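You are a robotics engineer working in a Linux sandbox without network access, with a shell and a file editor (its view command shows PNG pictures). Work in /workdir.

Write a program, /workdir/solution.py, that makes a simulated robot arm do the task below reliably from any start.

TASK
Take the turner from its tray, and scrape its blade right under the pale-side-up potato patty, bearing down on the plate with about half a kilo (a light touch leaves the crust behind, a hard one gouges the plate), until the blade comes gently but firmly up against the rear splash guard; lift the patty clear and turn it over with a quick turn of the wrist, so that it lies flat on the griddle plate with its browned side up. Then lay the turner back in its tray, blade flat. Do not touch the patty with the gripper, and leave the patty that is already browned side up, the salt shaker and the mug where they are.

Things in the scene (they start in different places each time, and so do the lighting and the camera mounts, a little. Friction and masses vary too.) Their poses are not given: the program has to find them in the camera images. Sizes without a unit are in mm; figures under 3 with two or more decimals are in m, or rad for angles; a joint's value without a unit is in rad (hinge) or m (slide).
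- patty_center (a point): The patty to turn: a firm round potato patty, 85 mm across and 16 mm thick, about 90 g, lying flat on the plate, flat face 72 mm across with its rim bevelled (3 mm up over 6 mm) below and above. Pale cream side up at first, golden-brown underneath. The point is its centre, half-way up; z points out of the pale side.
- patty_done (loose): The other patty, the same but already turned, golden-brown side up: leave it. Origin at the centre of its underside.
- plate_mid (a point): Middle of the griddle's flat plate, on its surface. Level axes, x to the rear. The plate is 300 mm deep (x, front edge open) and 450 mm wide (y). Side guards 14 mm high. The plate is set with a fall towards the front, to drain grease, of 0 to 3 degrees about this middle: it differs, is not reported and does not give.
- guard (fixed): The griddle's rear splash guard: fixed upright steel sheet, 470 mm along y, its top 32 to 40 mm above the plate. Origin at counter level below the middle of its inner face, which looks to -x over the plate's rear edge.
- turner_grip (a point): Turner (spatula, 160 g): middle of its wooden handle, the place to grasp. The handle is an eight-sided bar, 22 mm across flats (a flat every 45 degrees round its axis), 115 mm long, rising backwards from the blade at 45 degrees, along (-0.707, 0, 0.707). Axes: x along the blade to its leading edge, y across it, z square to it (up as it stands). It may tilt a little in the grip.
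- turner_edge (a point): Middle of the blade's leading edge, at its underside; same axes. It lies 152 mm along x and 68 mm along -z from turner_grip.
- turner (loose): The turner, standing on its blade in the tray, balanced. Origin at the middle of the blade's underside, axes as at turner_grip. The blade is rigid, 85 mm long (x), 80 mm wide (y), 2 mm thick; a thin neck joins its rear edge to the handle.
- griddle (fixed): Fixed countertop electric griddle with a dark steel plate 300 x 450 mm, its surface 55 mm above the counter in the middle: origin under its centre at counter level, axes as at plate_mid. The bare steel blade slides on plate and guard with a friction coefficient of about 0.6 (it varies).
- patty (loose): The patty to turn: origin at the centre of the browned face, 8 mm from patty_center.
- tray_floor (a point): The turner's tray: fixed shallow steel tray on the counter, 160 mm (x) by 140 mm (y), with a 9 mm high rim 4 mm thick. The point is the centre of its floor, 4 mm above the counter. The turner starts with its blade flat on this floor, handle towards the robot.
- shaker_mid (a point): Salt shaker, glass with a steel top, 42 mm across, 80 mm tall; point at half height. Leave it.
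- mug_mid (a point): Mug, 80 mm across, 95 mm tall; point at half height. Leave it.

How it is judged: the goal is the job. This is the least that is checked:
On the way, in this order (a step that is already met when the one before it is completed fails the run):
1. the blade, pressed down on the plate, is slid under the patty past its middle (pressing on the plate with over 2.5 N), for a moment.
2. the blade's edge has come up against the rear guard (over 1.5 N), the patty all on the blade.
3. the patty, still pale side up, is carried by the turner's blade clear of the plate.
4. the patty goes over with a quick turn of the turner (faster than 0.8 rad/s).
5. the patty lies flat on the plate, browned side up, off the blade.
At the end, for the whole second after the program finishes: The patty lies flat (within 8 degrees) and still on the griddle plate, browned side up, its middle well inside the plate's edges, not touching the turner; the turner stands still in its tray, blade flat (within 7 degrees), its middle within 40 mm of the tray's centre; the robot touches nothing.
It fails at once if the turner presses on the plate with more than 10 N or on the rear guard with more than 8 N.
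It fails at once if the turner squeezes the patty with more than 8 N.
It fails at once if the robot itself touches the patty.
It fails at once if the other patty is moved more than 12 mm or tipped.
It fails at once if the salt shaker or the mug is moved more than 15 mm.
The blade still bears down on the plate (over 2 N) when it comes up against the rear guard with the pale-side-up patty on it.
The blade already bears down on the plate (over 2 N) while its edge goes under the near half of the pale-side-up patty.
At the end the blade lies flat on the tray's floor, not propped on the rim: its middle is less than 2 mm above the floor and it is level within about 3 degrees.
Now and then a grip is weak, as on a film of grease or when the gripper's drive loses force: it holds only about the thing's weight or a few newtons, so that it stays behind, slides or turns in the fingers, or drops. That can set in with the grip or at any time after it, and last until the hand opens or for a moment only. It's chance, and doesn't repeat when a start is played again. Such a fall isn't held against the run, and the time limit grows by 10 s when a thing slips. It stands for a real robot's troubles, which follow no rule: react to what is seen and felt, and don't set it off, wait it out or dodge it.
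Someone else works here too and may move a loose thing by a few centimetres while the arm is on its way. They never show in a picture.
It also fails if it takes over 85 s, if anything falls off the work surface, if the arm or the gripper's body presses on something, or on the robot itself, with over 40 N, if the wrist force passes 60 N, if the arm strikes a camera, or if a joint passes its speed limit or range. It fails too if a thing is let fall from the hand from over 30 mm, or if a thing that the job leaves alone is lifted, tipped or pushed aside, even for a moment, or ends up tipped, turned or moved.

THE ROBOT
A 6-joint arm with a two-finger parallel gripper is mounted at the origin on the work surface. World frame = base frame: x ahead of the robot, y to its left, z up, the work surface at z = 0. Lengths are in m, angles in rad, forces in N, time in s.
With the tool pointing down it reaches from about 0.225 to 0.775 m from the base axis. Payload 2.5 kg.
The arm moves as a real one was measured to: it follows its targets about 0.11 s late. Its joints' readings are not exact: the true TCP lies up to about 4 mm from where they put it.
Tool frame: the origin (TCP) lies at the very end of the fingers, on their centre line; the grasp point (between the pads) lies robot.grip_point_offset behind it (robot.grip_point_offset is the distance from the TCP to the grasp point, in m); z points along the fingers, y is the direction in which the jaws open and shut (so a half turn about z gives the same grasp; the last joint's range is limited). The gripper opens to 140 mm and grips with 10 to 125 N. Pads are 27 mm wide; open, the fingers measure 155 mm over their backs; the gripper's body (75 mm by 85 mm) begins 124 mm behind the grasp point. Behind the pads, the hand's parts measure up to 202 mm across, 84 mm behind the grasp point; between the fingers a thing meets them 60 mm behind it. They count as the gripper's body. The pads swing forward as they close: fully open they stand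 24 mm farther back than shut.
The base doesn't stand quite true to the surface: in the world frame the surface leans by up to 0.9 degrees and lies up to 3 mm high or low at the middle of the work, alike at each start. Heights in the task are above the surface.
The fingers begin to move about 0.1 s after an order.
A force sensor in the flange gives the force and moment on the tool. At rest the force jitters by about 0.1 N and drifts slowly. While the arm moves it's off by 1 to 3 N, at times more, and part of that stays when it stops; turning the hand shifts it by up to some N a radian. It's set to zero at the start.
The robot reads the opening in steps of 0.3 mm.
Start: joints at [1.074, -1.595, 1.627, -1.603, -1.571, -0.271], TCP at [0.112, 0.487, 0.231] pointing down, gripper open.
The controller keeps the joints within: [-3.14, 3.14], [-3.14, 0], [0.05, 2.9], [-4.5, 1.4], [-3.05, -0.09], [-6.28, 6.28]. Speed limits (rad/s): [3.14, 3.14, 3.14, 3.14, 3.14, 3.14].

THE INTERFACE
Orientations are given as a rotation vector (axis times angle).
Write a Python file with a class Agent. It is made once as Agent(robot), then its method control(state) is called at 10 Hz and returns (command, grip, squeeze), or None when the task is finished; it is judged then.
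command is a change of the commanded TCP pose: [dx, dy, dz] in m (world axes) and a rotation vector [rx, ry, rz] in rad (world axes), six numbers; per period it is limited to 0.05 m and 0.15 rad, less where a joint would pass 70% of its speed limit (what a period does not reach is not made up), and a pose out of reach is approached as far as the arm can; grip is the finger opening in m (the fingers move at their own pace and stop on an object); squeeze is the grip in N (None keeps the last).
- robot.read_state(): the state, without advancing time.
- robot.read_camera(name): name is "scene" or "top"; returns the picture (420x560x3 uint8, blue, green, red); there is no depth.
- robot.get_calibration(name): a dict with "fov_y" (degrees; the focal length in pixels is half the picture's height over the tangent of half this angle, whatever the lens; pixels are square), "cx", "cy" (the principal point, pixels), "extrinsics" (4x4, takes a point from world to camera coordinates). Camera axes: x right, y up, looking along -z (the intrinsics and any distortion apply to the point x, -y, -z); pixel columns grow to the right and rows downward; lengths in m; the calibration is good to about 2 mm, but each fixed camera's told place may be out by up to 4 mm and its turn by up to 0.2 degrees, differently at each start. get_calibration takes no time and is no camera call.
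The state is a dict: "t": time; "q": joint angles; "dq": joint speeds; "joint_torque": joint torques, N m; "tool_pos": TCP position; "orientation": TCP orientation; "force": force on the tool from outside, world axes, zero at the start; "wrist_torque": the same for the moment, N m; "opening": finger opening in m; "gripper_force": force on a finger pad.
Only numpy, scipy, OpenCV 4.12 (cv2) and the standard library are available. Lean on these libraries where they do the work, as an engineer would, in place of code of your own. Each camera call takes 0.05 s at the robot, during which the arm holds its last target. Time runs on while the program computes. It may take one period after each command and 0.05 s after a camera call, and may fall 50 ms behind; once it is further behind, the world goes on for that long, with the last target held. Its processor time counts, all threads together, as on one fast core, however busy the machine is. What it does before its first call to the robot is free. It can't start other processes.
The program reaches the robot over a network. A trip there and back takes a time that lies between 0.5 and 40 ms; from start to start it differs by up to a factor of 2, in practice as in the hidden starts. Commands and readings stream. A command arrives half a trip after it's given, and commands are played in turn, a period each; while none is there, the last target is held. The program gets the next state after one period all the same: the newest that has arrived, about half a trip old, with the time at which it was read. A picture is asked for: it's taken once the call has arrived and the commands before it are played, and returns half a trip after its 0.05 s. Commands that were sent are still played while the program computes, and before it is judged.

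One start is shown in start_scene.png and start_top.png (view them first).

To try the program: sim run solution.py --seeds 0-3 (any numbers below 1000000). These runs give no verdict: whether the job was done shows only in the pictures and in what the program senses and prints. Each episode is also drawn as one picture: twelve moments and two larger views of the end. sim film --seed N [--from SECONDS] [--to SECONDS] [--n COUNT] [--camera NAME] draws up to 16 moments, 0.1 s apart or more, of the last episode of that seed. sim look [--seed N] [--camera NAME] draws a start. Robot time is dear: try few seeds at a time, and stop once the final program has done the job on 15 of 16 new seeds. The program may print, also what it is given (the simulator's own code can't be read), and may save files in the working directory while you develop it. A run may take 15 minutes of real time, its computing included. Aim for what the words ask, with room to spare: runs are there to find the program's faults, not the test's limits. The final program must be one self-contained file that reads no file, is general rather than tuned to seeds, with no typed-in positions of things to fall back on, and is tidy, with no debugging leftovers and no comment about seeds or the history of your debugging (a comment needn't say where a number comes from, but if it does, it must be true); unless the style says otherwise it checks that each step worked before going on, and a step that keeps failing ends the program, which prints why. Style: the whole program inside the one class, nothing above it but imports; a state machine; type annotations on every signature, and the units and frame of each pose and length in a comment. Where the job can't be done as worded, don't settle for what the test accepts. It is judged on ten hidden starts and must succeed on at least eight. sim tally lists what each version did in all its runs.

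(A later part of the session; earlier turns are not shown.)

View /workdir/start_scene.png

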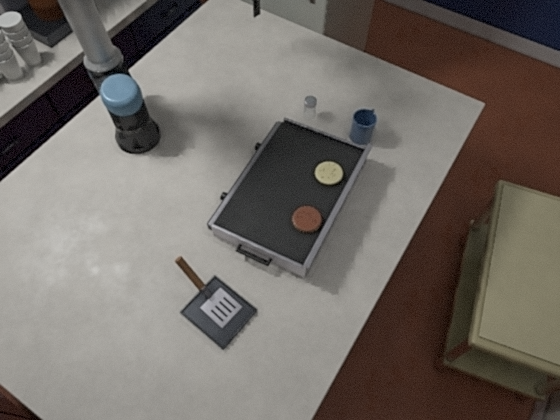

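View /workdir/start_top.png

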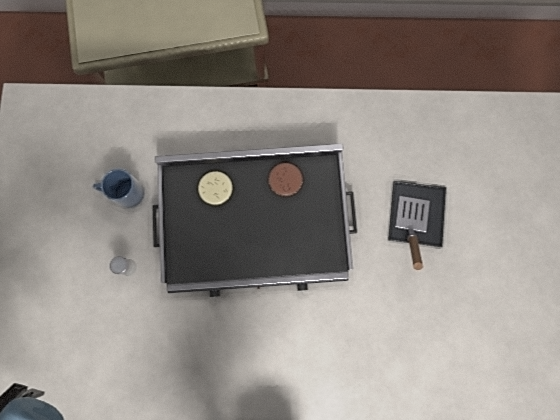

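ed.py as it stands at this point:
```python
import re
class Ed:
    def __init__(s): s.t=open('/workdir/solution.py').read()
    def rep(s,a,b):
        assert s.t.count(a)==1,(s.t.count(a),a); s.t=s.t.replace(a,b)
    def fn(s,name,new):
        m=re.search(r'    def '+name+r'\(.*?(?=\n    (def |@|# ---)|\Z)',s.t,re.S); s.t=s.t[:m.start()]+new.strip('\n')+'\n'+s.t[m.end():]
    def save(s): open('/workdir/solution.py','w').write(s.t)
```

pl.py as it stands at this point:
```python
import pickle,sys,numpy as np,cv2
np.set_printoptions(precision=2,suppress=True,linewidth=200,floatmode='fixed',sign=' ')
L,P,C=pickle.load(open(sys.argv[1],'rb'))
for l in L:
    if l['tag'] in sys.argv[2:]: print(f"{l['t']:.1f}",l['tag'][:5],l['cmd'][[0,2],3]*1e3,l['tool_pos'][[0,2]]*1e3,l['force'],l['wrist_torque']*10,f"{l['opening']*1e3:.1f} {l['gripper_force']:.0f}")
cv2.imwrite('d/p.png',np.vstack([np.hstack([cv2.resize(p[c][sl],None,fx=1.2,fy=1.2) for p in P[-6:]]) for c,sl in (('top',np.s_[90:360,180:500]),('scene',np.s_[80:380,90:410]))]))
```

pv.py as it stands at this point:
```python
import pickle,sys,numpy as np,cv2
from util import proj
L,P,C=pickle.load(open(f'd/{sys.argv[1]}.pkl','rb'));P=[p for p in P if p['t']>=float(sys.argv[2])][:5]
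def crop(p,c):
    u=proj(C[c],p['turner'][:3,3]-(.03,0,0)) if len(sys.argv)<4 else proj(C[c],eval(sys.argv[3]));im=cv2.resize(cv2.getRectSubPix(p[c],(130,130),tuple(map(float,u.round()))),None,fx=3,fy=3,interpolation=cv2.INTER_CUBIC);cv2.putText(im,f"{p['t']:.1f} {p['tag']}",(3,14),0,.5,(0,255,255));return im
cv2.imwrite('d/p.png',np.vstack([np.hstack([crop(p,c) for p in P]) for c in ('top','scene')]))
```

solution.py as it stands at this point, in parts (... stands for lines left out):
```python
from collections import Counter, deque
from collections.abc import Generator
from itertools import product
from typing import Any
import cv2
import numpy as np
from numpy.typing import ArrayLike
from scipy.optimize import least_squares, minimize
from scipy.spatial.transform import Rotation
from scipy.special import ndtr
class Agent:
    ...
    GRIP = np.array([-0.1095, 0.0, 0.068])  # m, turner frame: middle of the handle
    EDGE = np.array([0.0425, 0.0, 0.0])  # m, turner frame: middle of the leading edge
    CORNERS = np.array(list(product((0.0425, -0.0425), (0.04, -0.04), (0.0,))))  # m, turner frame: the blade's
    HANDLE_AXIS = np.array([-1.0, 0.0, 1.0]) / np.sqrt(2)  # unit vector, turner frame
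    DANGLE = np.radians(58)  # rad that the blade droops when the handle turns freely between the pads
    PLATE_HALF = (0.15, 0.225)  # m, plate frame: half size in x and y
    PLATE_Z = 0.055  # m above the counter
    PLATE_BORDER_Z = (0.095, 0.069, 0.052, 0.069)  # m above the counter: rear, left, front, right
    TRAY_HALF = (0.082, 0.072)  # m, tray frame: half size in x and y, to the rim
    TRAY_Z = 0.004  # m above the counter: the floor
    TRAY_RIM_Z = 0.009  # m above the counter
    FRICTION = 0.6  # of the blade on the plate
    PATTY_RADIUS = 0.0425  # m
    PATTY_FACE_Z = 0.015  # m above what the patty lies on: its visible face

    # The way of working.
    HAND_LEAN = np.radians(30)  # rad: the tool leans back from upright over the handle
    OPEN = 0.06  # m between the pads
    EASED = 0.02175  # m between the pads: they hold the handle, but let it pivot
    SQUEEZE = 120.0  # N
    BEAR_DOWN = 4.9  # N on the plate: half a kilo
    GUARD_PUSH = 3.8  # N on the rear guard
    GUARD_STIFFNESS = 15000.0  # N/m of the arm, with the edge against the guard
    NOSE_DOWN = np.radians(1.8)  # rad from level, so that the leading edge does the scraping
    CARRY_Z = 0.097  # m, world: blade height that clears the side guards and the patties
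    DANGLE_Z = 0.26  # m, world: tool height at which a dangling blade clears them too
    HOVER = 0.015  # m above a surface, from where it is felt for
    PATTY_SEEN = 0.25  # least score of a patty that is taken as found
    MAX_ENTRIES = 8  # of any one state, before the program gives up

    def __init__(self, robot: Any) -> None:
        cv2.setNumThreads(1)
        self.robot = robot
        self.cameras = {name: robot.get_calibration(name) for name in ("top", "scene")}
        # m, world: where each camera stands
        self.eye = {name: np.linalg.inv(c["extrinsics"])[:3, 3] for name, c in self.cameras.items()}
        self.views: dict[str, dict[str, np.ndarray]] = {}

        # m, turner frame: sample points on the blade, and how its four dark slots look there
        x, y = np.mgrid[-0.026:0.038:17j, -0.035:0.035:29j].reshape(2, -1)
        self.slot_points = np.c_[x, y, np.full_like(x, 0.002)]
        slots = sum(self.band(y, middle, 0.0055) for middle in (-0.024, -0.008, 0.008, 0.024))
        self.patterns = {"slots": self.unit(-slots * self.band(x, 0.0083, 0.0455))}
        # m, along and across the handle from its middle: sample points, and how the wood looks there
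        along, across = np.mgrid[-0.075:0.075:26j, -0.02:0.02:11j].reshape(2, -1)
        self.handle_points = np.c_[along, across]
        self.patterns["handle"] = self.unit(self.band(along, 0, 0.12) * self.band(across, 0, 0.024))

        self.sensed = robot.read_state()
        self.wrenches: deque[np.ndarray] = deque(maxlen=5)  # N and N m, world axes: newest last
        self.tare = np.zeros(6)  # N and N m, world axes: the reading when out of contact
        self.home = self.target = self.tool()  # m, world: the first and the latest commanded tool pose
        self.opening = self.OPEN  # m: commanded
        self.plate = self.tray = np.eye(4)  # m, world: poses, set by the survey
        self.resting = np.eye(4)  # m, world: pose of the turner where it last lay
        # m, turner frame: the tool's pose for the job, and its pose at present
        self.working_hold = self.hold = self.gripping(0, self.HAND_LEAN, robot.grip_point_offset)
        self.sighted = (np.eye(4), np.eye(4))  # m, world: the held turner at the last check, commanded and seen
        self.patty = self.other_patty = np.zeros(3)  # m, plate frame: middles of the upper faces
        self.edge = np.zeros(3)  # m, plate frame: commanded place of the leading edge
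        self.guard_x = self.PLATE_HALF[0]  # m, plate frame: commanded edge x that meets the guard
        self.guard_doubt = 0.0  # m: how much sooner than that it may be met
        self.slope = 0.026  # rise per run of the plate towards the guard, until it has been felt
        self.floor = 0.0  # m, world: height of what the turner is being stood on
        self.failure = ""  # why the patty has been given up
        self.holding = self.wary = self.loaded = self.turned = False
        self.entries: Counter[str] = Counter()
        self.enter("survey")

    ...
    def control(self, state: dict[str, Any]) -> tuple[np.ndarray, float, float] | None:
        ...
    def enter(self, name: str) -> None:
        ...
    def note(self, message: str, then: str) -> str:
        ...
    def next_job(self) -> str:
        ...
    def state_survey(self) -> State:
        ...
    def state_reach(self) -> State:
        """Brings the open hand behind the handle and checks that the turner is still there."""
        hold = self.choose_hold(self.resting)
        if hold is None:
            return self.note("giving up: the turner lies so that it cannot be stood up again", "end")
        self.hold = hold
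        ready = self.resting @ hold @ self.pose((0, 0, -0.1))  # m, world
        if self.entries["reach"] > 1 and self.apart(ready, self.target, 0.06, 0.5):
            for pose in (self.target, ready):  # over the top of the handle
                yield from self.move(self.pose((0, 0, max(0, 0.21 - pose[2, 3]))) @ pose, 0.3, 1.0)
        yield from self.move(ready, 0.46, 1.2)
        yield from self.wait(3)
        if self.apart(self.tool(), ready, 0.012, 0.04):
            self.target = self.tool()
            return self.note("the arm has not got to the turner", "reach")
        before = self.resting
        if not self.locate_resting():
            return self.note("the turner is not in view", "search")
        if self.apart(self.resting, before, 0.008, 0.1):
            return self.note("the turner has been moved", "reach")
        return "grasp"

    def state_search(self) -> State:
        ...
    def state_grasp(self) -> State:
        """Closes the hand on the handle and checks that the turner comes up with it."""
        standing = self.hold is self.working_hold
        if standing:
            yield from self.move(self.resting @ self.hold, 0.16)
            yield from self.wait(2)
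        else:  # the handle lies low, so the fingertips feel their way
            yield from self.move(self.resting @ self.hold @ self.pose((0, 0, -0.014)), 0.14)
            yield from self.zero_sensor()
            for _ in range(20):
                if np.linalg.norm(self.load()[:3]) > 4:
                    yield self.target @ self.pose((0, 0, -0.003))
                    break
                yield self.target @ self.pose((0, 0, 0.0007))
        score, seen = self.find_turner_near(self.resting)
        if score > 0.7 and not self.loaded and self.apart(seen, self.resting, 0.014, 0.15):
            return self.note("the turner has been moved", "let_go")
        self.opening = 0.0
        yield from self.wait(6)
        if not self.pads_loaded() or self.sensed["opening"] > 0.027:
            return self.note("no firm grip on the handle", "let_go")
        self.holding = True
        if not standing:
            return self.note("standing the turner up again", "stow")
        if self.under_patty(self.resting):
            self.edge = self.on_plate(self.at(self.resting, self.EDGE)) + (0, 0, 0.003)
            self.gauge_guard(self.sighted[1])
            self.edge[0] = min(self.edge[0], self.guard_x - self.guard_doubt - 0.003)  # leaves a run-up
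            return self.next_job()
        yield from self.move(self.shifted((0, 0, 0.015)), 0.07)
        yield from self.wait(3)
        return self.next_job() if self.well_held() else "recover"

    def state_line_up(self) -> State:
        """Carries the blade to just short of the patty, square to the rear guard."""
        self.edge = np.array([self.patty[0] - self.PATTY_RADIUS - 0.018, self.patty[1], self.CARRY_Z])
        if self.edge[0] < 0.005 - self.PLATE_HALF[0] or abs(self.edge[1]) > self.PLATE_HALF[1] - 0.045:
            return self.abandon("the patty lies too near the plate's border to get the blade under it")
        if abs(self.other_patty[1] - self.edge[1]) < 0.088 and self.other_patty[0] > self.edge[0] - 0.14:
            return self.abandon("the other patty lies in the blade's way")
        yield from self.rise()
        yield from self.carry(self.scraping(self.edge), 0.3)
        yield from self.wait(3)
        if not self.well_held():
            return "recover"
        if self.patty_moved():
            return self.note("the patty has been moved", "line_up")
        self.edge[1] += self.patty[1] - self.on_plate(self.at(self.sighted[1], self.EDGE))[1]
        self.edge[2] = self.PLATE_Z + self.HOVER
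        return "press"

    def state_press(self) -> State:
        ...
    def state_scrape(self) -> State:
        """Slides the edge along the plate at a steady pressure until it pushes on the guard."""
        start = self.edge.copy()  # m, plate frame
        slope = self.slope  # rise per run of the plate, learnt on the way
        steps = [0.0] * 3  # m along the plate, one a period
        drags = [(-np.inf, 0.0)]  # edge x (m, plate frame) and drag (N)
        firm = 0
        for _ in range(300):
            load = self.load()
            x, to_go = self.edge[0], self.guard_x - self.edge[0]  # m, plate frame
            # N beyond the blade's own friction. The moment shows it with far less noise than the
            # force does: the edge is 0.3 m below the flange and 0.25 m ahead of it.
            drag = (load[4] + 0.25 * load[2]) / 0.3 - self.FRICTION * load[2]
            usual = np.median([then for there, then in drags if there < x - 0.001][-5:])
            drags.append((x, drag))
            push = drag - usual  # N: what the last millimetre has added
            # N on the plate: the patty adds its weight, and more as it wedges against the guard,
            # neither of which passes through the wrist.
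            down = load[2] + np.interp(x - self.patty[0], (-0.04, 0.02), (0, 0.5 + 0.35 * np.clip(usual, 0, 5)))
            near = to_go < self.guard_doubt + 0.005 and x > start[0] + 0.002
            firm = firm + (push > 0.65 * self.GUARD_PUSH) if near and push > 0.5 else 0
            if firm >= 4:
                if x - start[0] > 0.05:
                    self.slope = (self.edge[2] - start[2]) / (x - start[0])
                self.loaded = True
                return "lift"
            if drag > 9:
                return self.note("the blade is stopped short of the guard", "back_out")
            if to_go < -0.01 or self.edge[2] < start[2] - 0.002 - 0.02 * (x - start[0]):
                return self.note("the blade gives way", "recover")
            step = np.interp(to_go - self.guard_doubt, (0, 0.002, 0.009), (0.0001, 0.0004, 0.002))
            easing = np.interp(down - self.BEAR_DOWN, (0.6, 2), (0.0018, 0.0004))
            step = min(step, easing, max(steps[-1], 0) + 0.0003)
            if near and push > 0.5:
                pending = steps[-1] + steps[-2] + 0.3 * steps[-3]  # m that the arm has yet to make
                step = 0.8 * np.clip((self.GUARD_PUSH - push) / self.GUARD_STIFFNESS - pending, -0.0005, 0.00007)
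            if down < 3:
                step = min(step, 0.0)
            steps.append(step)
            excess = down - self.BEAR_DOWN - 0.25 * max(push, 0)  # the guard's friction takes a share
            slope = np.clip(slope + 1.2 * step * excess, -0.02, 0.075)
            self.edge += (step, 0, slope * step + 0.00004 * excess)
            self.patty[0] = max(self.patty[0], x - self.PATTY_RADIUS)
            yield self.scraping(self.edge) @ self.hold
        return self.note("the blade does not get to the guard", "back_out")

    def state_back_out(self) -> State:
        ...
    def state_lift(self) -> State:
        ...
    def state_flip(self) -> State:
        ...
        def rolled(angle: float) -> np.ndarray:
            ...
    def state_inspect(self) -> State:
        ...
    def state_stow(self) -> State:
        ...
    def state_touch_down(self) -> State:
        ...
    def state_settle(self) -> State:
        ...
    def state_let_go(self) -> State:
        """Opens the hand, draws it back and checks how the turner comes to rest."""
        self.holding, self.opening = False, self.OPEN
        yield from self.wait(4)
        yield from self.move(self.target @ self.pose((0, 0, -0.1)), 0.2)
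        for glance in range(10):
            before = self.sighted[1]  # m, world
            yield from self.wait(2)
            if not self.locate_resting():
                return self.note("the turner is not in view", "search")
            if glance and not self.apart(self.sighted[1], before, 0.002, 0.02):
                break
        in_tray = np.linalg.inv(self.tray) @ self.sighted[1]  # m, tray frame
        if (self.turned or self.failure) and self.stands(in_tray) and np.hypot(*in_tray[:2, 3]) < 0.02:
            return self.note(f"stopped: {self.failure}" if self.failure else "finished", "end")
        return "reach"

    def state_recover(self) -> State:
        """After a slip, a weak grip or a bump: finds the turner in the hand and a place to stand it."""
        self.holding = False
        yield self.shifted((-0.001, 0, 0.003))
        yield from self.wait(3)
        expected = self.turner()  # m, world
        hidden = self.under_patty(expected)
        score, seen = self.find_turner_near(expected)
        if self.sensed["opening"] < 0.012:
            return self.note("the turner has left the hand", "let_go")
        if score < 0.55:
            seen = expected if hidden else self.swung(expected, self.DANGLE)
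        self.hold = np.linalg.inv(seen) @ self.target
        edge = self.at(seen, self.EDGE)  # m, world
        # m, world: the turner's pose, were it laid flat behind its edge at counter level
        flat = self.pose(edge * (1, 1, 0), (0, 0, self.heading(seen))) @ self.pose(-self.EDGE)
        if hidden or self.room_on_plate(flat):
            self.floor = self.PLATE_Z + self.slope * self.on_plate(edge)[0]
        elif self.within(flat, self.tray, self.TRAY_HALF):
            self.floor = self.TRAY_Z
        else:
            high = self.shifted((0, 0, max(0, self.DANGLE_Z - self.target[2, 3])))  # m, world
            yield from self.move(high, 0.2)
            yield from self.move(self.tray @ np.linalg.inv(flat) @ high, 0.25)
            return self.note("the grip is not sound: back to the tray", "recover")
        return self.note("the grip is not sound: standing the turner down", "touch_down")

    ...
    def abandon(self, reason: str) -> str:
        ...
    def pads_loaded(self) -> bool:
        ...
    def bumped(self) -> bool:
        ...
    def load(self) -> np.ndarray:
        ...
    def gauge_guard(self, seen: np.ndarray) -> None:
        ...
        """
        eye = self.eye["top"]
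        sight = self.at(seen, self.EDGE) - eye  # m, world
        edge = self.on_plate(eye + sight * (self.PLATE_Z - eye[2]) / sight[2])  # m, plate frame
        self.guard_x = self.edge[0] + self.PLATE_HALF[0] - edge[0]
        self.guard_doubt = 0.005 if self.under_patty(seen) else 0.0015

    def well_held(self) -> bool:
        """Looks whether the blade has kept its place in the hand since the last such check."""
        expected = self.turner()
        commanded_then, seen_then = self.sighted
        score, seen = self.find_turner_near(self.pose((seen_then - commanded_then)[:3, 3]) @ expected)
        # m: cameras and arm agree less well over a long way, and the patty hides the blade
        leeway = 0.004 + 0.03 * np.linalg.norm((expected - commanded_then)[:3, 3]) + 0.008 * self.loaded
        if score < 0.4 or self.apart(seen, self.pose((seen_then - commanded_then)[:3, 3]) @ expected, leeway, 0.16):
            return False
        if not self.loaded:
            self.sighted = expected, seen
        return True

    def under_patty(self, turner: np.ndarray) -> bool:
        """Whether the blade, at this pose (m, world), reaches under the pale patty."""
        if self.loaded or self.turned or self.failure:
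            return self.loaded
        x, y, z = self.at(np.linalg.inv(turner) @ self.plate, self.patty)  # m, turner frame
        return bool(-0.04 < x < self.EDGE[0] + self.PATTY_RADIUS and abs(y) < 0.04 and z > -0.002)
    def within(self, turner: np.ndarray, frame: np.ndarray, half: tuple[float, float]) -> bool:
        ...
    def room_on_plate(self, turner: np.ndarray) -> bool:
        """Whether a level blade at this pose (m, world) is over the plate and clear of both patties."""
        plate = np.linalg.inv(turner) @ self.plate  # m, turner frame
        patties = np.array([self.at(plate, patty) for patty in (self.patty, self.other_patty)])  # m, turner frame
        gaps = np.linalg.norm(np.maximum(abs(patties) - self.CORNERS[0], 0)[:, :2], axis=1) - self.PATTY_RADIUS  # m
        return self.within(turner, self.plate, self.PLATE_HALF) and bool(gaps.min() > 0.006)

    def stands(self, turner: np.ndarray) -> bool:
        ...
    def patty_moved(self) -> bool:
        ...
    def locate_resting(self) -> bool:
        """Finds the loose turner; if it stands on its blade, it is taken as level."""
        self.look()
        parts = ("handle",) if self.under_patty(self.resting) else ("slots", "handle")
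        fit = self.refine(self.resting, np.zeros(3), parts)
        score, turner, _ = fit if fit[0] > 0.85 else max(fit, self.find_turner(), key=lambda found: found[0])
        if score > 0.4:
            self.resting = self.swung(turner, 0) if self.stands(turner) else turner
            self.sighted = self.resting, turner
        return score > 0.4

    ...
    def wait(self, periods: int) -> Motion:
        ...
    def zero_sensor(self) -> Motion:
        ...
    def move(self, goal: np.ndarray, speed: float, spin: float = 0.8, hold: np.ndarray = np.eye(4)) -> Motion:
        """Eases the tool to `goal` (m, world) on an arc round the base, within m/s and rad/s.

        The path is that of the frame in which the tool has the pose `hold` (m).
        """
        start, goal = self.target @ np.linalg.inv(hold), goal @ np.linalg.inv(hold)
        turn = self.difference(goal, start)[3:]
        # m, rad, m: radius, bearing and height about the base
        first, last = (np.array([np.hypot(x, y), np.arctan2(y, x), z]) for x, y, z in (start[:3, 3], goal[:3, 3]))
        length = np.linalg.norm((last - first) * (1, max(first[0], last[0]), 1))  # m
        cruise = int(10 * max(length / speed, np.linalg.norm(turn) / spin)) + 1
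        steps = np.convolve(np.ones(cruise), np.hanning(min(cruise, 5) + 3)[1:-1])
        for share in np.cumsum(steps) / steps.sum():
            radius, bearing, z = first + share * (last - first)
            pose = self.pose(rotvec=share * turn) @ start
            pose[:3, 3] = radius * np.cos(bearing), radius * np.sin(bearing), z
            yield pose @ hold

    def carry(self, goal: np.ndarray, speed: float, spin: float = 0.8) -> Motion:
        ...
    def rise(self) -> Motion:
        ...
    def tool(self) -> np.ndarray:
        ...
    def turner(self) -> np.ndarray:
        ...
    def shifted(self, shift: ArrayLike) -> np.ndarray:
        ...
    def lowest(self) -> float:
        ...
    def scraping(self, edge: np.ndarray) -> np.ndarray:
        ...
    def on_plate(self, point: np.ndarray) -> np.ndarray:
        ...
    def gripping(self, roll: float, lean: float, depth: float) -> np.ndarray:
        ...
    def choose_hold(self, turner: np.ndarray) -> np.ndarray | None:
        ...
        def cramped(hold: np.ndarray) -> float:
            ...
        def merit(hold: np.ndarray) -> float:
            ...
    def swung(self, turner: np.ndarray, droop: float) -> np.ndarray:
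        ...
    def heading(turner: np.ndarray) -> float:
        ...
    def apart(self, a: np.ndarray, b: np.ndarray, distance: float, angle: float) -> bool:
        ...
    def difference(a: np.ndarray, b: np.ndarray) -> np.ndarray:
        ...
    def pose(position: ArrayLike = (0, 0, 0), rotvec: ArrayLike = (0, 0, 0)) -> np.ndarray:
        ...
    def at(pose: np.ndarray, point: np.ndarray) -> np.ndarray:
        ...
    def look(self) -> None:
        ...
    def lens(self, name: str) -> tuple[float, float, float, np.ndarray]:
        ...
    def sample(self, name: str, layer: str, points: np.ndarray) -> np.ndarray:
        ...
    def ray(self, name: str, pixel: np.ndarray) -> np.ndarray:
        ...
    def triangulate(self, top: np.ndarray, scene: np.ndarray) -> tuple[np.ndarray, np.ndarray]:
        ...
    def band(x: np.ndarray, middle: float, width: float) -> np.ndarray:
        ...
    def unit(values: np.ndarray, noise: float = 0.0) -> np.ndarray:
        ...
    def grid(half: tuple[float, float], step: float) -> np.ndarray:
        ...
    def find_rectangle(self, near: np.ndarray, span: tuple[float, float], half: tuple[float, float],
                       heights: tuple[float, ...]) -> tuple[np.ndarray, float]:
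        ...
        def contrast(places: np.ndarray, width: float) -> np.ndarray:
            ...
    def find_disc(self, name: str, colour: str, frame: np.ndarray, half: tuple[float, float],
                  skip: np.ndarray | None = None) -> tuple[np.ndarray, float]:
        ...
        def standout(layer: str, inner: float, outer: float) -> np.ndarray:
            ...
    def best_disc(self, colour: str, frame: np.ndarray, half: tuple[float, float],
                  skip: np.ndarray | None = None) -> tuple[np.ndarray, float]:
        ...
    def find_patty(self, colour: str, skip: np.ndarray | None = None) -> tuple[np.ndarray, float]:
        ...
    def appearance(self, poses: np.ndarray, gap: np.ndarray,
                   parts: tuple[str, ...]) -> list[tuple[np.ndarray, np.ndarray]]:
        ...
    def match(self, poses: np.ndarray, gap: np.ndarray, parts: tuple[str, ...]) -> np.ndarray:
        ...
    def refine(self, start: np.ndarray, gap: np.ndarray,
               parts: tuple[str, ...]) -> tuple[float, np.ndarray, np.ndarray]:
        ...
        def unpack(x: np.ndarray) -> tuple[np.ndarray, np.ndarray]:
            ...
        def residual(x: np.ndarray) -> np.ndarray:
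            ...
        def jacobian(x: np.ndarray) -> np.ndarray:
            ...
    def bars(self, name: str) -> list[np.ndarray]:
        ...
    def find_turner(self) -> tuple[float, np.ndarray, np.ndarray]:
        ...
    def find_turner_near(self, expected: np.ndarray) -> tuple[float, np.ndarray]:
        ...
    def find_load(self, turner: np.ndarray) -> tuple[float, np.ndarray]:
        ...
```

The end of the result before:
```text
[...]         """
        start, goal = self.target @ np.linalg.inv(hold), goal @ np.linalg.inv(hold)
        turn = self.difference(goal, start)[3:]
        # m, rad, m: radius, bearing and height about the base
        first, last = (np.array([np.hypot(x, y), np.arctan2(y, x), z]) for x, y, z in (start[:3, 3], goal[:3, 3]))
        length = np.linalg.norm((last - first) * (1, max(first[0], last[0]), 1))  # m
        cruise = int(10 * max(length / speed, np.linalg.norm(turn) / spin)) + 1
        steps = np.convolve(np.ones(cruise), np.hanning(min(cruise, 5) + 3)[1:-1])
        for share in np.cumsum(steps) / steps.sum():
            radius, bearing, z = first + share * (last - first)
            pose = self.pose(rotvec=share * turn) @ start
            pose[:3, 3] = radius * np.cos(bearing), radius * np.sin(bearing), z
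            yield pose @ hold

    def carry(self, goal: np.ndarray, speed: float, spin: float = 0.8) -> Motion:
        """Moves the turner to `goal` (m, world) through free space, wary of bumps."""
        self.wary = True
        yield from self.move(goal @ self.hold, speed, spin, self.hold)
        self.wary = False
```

```bash
cd /workdir; python3 - <<'E'
from ed import *
e=Ed()
e.rep("    OPEN = 0.06  # m between the pads\n","    WIDE = 0.1  # m between the pads: room for a handle that is moved at the last moment\n    OPEN = 0.06  # m between the pads: enough to let go\n")
e.rep("        self.hold = hold\n","        self.hold, self.opening = hold, self.WIDE if hold is self.working_hold else self.OPEN\n")
e.rep("self.opening = self.OPEN  # m: commanded","self.opening = self.WIDE  # m: commanded")
e.rep("yield from self.wait(6)","yield from self.wait(8)")
e.rep("elif self.within(flat, self.tray, self.TRAY_HALF):","elif self.overhang(flat, self.tray, self.TRAY_HALF) < 0.008:")
e.rep("return self.within(turner, self.plate, self.PLATE_HALF) and","return self.overhang(turner, self.plate, self.PLATE_HALF) < 0 and")
e.fn('within','''
    def overhang(self, turner: np.ndarray, frame: np.ndarray, half: tuple[float, float]) -> float:
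        """How far (m) the blade juts out of a rectangle of half size `half` (m); both poses in m, world."""
        blade = np.linalg.inv(frame) @ turner  # m, the rectangle's frame
        return float(np.max([abs(self.at(blade, corner)[:2]) - half for corner in self.CORNERS]))
''')
e.rep('''        in_tray = np.linalg.inv(self.tray) @ self.sighted[1]  # m, tray frame
        if (self.turned or self.failure) and self.stands(in_tray) and np.hypot(*in_tray[:2, 3]) < 0.02:
''','''        stowed = (self.stands(self.resting) and self.overhang(self.resting, self.tray, self.TRAY_HALF) < -0.006
                  and np.hypot(*(self.resting - self.tray)[:2, 3]) < 0.03)
        if stowed and (self.turned or self.failure):
''')
e.rep('''        self.edge = np.array([self.patty[0] - self.PATTY_RADIUS - 0.018, self.patty[1], self.CARRY_Z])
        if self.edge[0] < 0.005 - self.PLATE_HALF[0] or abs(self.edge[1]) > self.PLATE_HALF[1] - 0.045:
''','''        room = self.PLATE_HALF[1] - 0.048  # m, plate frame: the farthest y that clears the side guards
        lane = np.clip(self.patty[1], -room, room)  # m, plate frame: y of the stroke
        self.edge = np.array([self.patty[0] - self.PATTY_RADIUS - 0.018, lane, self.CARRY_Z])
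        if self.edge[0] < 0.005 - self.PLATE_HALF[0]:
''')
e.rep("too near the plate's border","too near the plate's front")
e.rep("self.other_patty[1] - self.edge[1]","self.other_patty[1] - lane")
e.rep("self.edge[1] += self.patty[1] -","self.edge[1] += lane -")
e.rep('''        self.holding = self.wary = self.loaded = self.turned = False
''','''        self.holding = False  # the grip should be firm, and is watched
        self.wary = False  # the turner should touch nothing, and is watched for bumps
        self.loaded = False  # the patty is all on the blade
        self.turned = False  # the patty has been seen browned side up
''')
e.rep("        self.sighted = (np.eye(4), np.eye(4))  # m, world: the held turner at the last check, commanded and seen\n","        # m, world: the turner's pose at its last sighting, as assumed and as seen\n        self.assumed = self.seen = np.eye(4)\n")
e.t=e.t.replace("self.sighted[1]","self.seen")
e.rep("self.sighted = self.resting, turner","self.assumed, self.seen = self.resting, turner")
e.fn('well_held','''
    def well_held(self) -> bool:
        """Looks whether the blade has kept its place in the hand since its last sighting."""
        assumed = self.turner()  # m, world
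        expected = self.pose((self.seen - self.assumed)[:3, 3]) @ assumed  # m, world: as the cameras should see it
        score, seen = self.find_turner_near(expected)
        # m: cameras and arm agree less well over a long way, and the patty hides the blade
        leeway = 0.004 + 0.03 * np.linalg.norm((assumed - self.assumed)[:3, 3]) + 0.008 * self.loaded
        if score < 0.4 or self.apart(seen, expected, leeway, 0.16):
            return False
        if not self.loaded:
            self.assumed, self.seen = assumed, seen
        return True
''')
e.rep("self.slope = (self.edge[2] - start[2]) / (x - start[0])","self.slope = min((self.edge[2] - start[2]) / (x - start[0]), 0.06)")
e.rep("        before = self.resting\n","        before = self.resting  # m, world\n")
e.rep("goal @ np.linalg.inv(hold)\n","goal @ np.linalg.inv(hold)  # m, world\n")
e.rep("self.difference(goal, start)[3:]\n","self.difference(goal, start)[3:]  # rad, world axes\n")
e.rep("share * turn) @ start\n","share * turn) @ start  # m, world\n")
e.rep("# m above a surface, from where","# m above the plate, from where")
e.save()
E
sed -i 's/^VERB=1/VERB=0/' devtail.py; cat solution.py devtail.py > dev.py; sim run dev.py --seeds 10-17 | grep -v drawn
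```

```text
seed 10: ran (95.41 s, 0.57 s of it while the program computed)
  peaks (forces smoothed over 0.04 s; joint_speed as a share of its limit): {'wrist_N': 8.55, 'joint_speed': 0.56}
  printed:
    6.8 s: the grip is not sound: standing the turner down
    13.7 s: no firm grip on the handle
    29.9 s: the grip is not sound: standing the turner down
    40.0 s: standing the turner up again
    1c75 survey@0.0 reach@0.1 grasp@3.8 recover@6.4 touch_down@6.8 settle@7.9 let_go@8.6 reach@10.6 grasp@11.3 let_go@13.7 reach@15.8 grasp@16.4 line_up@19.8 press@23.3 recover@29.5 touch_down@29.9 settle@31.0 let_go@31.8 reach@34.0 grasp@34.9 stow@40.0 touch_down@42.9 settle@47.0 let_go@47.7 reach@49.7 grasp@52.2 line_up@55.5 press@59.2 scrape@66.4 lift@79.0 flip@80.8 inspect@87.7 stow@87.8 touch_down@90.4
      N 3.0..6.4 dragmax 7.7 past guard 1.6 z0 49.5 z1 54.3 patty [-28.6  17. ] other [ 85.6 -92. ] tray [1.1 4.2 4.7]
      wedge 0.6 max 1.0 push [0.9 1.5 1.5 1.7 2.  2.3 2.5 2.6 2.9] Fz [5.4 5.7 5.3 5.9]
seed 11: ran (51.61 s, 0.38 s of it while the program computed)
  peaks (forces smoothed over 0.04 s; joint_speed as a share of its limit): {'wrist_N': 7.8, 'joint_speed': 0.59}
  printed:
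    50.1 s: finished
    a401 survey@0.0 reach@0.1 grasp@4.0 line_up@7.4 press@11.4 scrape@19.1 lift@31.0 flip@32.7 inspect@39.7 stow@39.8 touch_down@42.6 settle@47.4 let_go@48.1 end@50.1
      N 3.3..6.2 dragmax 7.9 past guard 1.5 z0 50.7 z1 54.8 patty [-27.6  20. ] other [  86.9 -106.7] tray [ 0.7 -2.1  4.1]
      wedge 0.8 max 0.9 push [1.2 2.6 1.8 1.5 2.  2.6 2.5 2.4 2.8 2.8 2.5] Fz [5.6 5.9 5.5 5.3]
seed 12: ran (51.42 s, 0.45 s of it while the program computed)
  peaks (forces smoothed over 0.04 s; joint_speed as a share of its limit): {'wrist_N': 9.19, 'joint_speed': 0.58}
  printed:
    50.0 s: finished
    3173 survey@0.0 reach@0.1 grasp@4.3 line_up@7.6 press@11.7 scrape@18.5 lift@30.6 flip@32.3 inspect@39.3 stow@39.4 touch_down@42.4 settle@47.2 let_go@48.0 end@50.0
      N 2.9..6.4 dragmax 8.4 past guard 0.8 z0 50.6 z1 57.0 patty [-30.  20.] other [  74. -106.] tray [0.1 0.4 4.9]
      wedge 2.4 max 2.6 push [0.7 2.  1.6 1.6 2.2 2.7 2.3 2.3 2.8 2.9] Fz [4.8 4.8 4.9 4.9]
seed 13: ran (50.92 s, 0.42 s of it while the program computed)
  peaks (forces smoothed over 0.04 s; joint_speed as a share of its limit): {'wrist_N': 8.4, 'joint_speed': 0.56}
  printed:
    49.5 s: finished
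    da0c survey@0.0 reach@0.1 grasp@4.2 line_up@7.6 press@11.7 scrape@19.3 lift@30.2 flip@31.9 inspect@38.9 stow@39.0 touch_down@41.9 settle@46.7 let_go@47.4 end@49.5
      N 3.5..6.0 dragmax 7.2 past guard 0.5 z0 49.7 z1 50.9 patty [-0.6 25. ] other [  74.  -102.4] tray [1.9 2.6 5.8]
      wedge 0.6 max 0.7 push [1.4 2.1 1.5 1.7 2.4 2.7 2.4 2.5 3.2 3.1] Fz [5.3 5.2 6.  5.9]
seed 14: ran (52.0 s, 0.33 s of it while the program computed)
  peaks (forces smoothed over 0.04 s; joint_speed as a share of its limit): {'wrist_N': 8.7, 'joint_speed': 0.56}
  printed:
    50.5 s: finished
    3651 survey@0.0 reach@0.1 grasp@4.1 line_up@7.5 press@11.4 scrape@18.9 lift@30.9 flip@32.5 inspect@39.6 stow@39.7 touch_down@42.5 settle@47.8 let_go@48.5 end@50.5
      N 3.2..6.4 dragmax 8.2 past guard 0.7 z0 50.1 z1 54.7 patty [ 1.6 31.6] other [ 86.8 -92.8] tray [4.2 3.7 5.5]
      wedge 1.6 max 1.7 push [1.1 1.9 1.6 1.7 2.  2.7 2.5 2.4 2.9] Fz [5.5 5.1 5.1 5.3]
seed 15: ran (50.39 s, 0.31 s of it while the program computed)
  peaks (forces smoothed over 0.04 s; joint_speed as a share of its limit): {'wrist_N': 8.46, 'joint_speed': 0.57}
  printed:
    49.0 s: finished
    75c8 survey@0.0 reach@0.1 grasp@3.8 line_up@7.2 press@11.0 scrape@18.4 lift@30.0 flip@31.7 inspect@38.6 stow@38.8 touch_down@41.5 settle@46.3 let_go@46.9 end@49.0
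      N 3.3..6.0 dragmax 7.2 past guard 0.9 z0 49.4 z1 51.2 patty [-26.8  17.2] other [ 85. -86.] tray [1.  1.5 5.8]
      wedge 0.6 max 0.7 push [0.9 2.  1.8 2.  2.4 2.7 2.4 2.6 2.9] Fz [5.8 5.7 5.7 6. ]
seed 16: ran (51.09 s, 0.34 s of it while the program computed)
  peaks (forces smoothed over 0.04 s; joint_speed as a share of its limit): {'wrist_N': 9.31, 'joint_speed': 0.57}
  printed:
    49.6 s: finished
    b672 survey@0.0 reach@0.1 grasp@4.0 line_up@7.3 press@11.2 scrape@18.2 lift@30.6 flip@32.3 inspect@39.3 stow@39.4 touch_down@42.2 settle@46.9 let_go@47.6 end@49.6
      N 2.4..5.8 dragmax 8.6 past guard 0.8 z0 50.4 z1 52.5 patty [-30.  24.] other [ 75. -93.] tray [-0.   0.3  5.2]
      wedge 2.8 max 3.2 push [0.9 2.2 1.8 1.7 2.4 2.8 2.2 2.2 2.8 2.9 2.4] Fz [4.5 5.1 4.9 4.3]
seed 17: ran (51.46 s, 0.38 s of it while the program computed)
  peaks (forces smoothed over 0.04 s; joint_speed as a share of its limit): {'wrist_N': 8.52, 'joint_speed': 0.56}
  printed:
    50.0 s: finished
    0f20 survey@0.0 reach@0.1 grasp@4.1 line_up@7.5 press@11.2 scrape@18.0 lift@31.2 flip@32.9 inspect@39.8 stow@39.9 touch_down@42.6 settle@47.4 let_go@48.0 end@50.0
      N 2.2..6.3 dragmax 7.6 past guard 1.7 z0 50.9 z1 55.7 patty [-30.  21.] other [ 73. -85.] tray [0.1 1.4 4.2]
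      wedge 2.6 max 3.1 push [0.6 1.7 1.5 1.6 2.  2.5 2.3 2.2 2.8 2.7 2.3] Fz [4.7 5.3 4.8 4.4]
8 run
```

```bash
cd /workdir; python3 pl.py d/1c75.pkl press recover touch_down settle let_go| awk '$1>29.0&&$1<32.3'; python3 pv.py 1c75 29;cp d/p.png d/p1.png; python3 pv.py 3651 32 "[.58,.08,.07]"; python3 -c "
import cv2,numpy as np
a,b=cv2.imread('d/p1.png'),cv2.imread('d/p.png');cv2.imwrite('d/p.png',np.vstack([a,b[:390]]))";  sim film --seed 14 --from 35.1 --to 36.6 --n 16 --camera top;  python3 - <<'E'
import cv2,glob,os,numpy as np
im=cv2.imread(max(glob.glob('pics/part*'),key=os.path.getmtime))
T=[cv2.resize(im[r*225:,c*300:][80:160,85:165],None,fx=3,fy=3,interpolation=cv2.INTER_CUBIC) for r in range(4) for c in range(4)]
cv2.imwrite('d/f.png',np.vstack([np.hstack(T[:8]),np.hstack(T[8:])]))
E
```

View /workdir/d/p.png

View /workdir/d/f.png

```text
29.1 press [ 481.40  114.45] [ 481.21  115.16] [ 1.58  1.21 -1.64] [ 0.80 12.87 -0.18] 20.3 117
29.2 press [ 481.40  114.00] [ 481.21  114.71] [ 1.91  0.86 -1.59] [ 0.78 12.89 -0.04] 20.3 117
29.3 press [ 481.40  113.55] [ 481.21  114.26] [ 1.72  1.05 -1.14] [  0.83  13.00   0.10] 20.3 117
29.4 press [ 481.40  113.38] [ 481.22  113.81] [ 1.74 -4.19 -0.61] [-6.05 10.72 -3.73] 20.3 118
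29.5 recov [ 480.41  116.38] [ 481.36  113.61] [ 1.54  1.26 -0.04] [ 0.88  9.67  0.63] 21.4 40
29.6 recov [ 480.41  116.38] [ 481.14  113.62] [ 2.13  1.30 -0.90] [  0.66  10.36   0.13] 21.4 30
29.7 recov [ 480.41  116.38] [ 480.59  115.49] [ 1.47  0.88 -0.61] [  0.37  10.11   0.08] 21.4 30
29.8 recov [ 480.41  116.38] [ 480.40  116.20] [ 1.70  0.50 -1.01] [  0.47  10.07   0.21] 21.4 30
29.9 touch [ 480.41  116.38] [ 480.35  116.27] [ 1.79  0.87 -1.28] [  0.60  10.01   0.33] 21.4 30
30.1 touch [ 480.41  116.38] [ 480.34  116.27] [ 1.79  0.75 -0.90] [ 0.70  9.89  0.22] 21.4 30
30.2 touch [ 480.41  116.38] [ 480.34  116.27] [ 1.32  0.55 -0.76] [ 0.68  9.92  0.35] 21.4 30
30.3 touch [ 480.41  116.38] [ 480.34  116.27] [ 1.48  0.76 -1.04] [ 0.74  9.83  0.39] 21.4 30
30.4 touch [ 480.41  116.38] [ 480.34  116.27] [ 1.57  0.90 -1.06] [ 0.70  9.85  0.27] 21.4 30
30.5 touch [ 480.41  116.38] [ 480.34  116.27] [ 1.59  0.55 -0.71] [ 0.64  9.90  0.31] 21.4 30
30.6 touch [ 480.41  116.38] [ 480.34  116.27] [ 1.86  0.71 -1.16] [ 0.63  9.93  0.24] 21.4 30
30.7 touch [ 480.41  116.38] [ 480.34  116.27] [ 1.86  0.62 -0.65] [ 0.67  9.90  0.20] 21.4 30
30.8 touch [ 480.41  115.93] [ 480.34  116.27] [ 1.64  0.34 -0.87] [ 0.72  9.95  0.32] 21.4 30
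30.9 touch [ 480.41  115.48] [ 480.34  116.22] [ 1.20  0.64 -0.93] [  0.61  10.22   0.18] 21.4 30
31.0 settl [ 480.41  115.98] [ 480.35  115.92] [ 0.43  1.04  0.26] [ 0.63 11.28 -0.04] 21.4 30
31.1 settl [ 480.41  115.98] [ 480.32  115.57] [ 0.71  1.34 -0.01] [ 0.50 11.35 -0.08] 21.4 30
31.2 settl [ 480.41  115.98] [ 480.31  115.74] [ 1.57  1.10 -0.81] [ 0.52 11.02 -0.05] 21.7 10
31.3 settl [ 480.41  115.98] [ 480.29  115.79] [ 1.46  1.07 -1.22] [  0.62  11.18   0.07] 21.7 10
31.4 settl [ 480.29  115.66] [ 480.28  115.80] [ 1.53  0.68 -1.02] [ 0.55 11.30 -0.02] 21.7 10
31.5 settl [ 480.18  115.34] [ 480.28  115.77] [ 1.31  1.03 -1.10] [ 0.64 11.16 -0.00] 21.7 10
31.6 settl [ 480.06  115.01] [ 480.22  115.57] [ 1.14  1.02 -0.72] [ 0.55 10.85 -0.19] 21.7 10
31.7 settl [ 479.95  114.69] [ 480.14  115.33] [ 0.21  1.61  0.30] [ 0.40 10.78 -0.23] 21.7 10
31.8 let_g [ 479.95  114.69] [ 480.09  115.10] [ 0.21  1.06  1.03] [  0.52  10.32   0.00] 21.7 10
31.9 let_g [ 479.95  114.69] [ 479.99  114.84] [ 0.40  1.61  1.06] [  0.46  10.12   0.08] 21.7 10
32.0 let_g [ 479.95  114.69] [ 479.95  114.71] [ 2.02  1.25  0.22] [ 0.71  9.42  0.04] 40.0 0
32.1 let_g [ 479.95  114.69] [ 479.95  114.70] [ 1.90  0.99  0.39] [ 0.57  9.25  0.06] 59.7 0
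32.2 let_g [ 479.53  115.48] [ 479.95  114.69] [ 1.92  1.14  0.08] [ 0.68  9.32 -0.02] 60.0 0
picture: /workdir/pics/part_4_14.png
```

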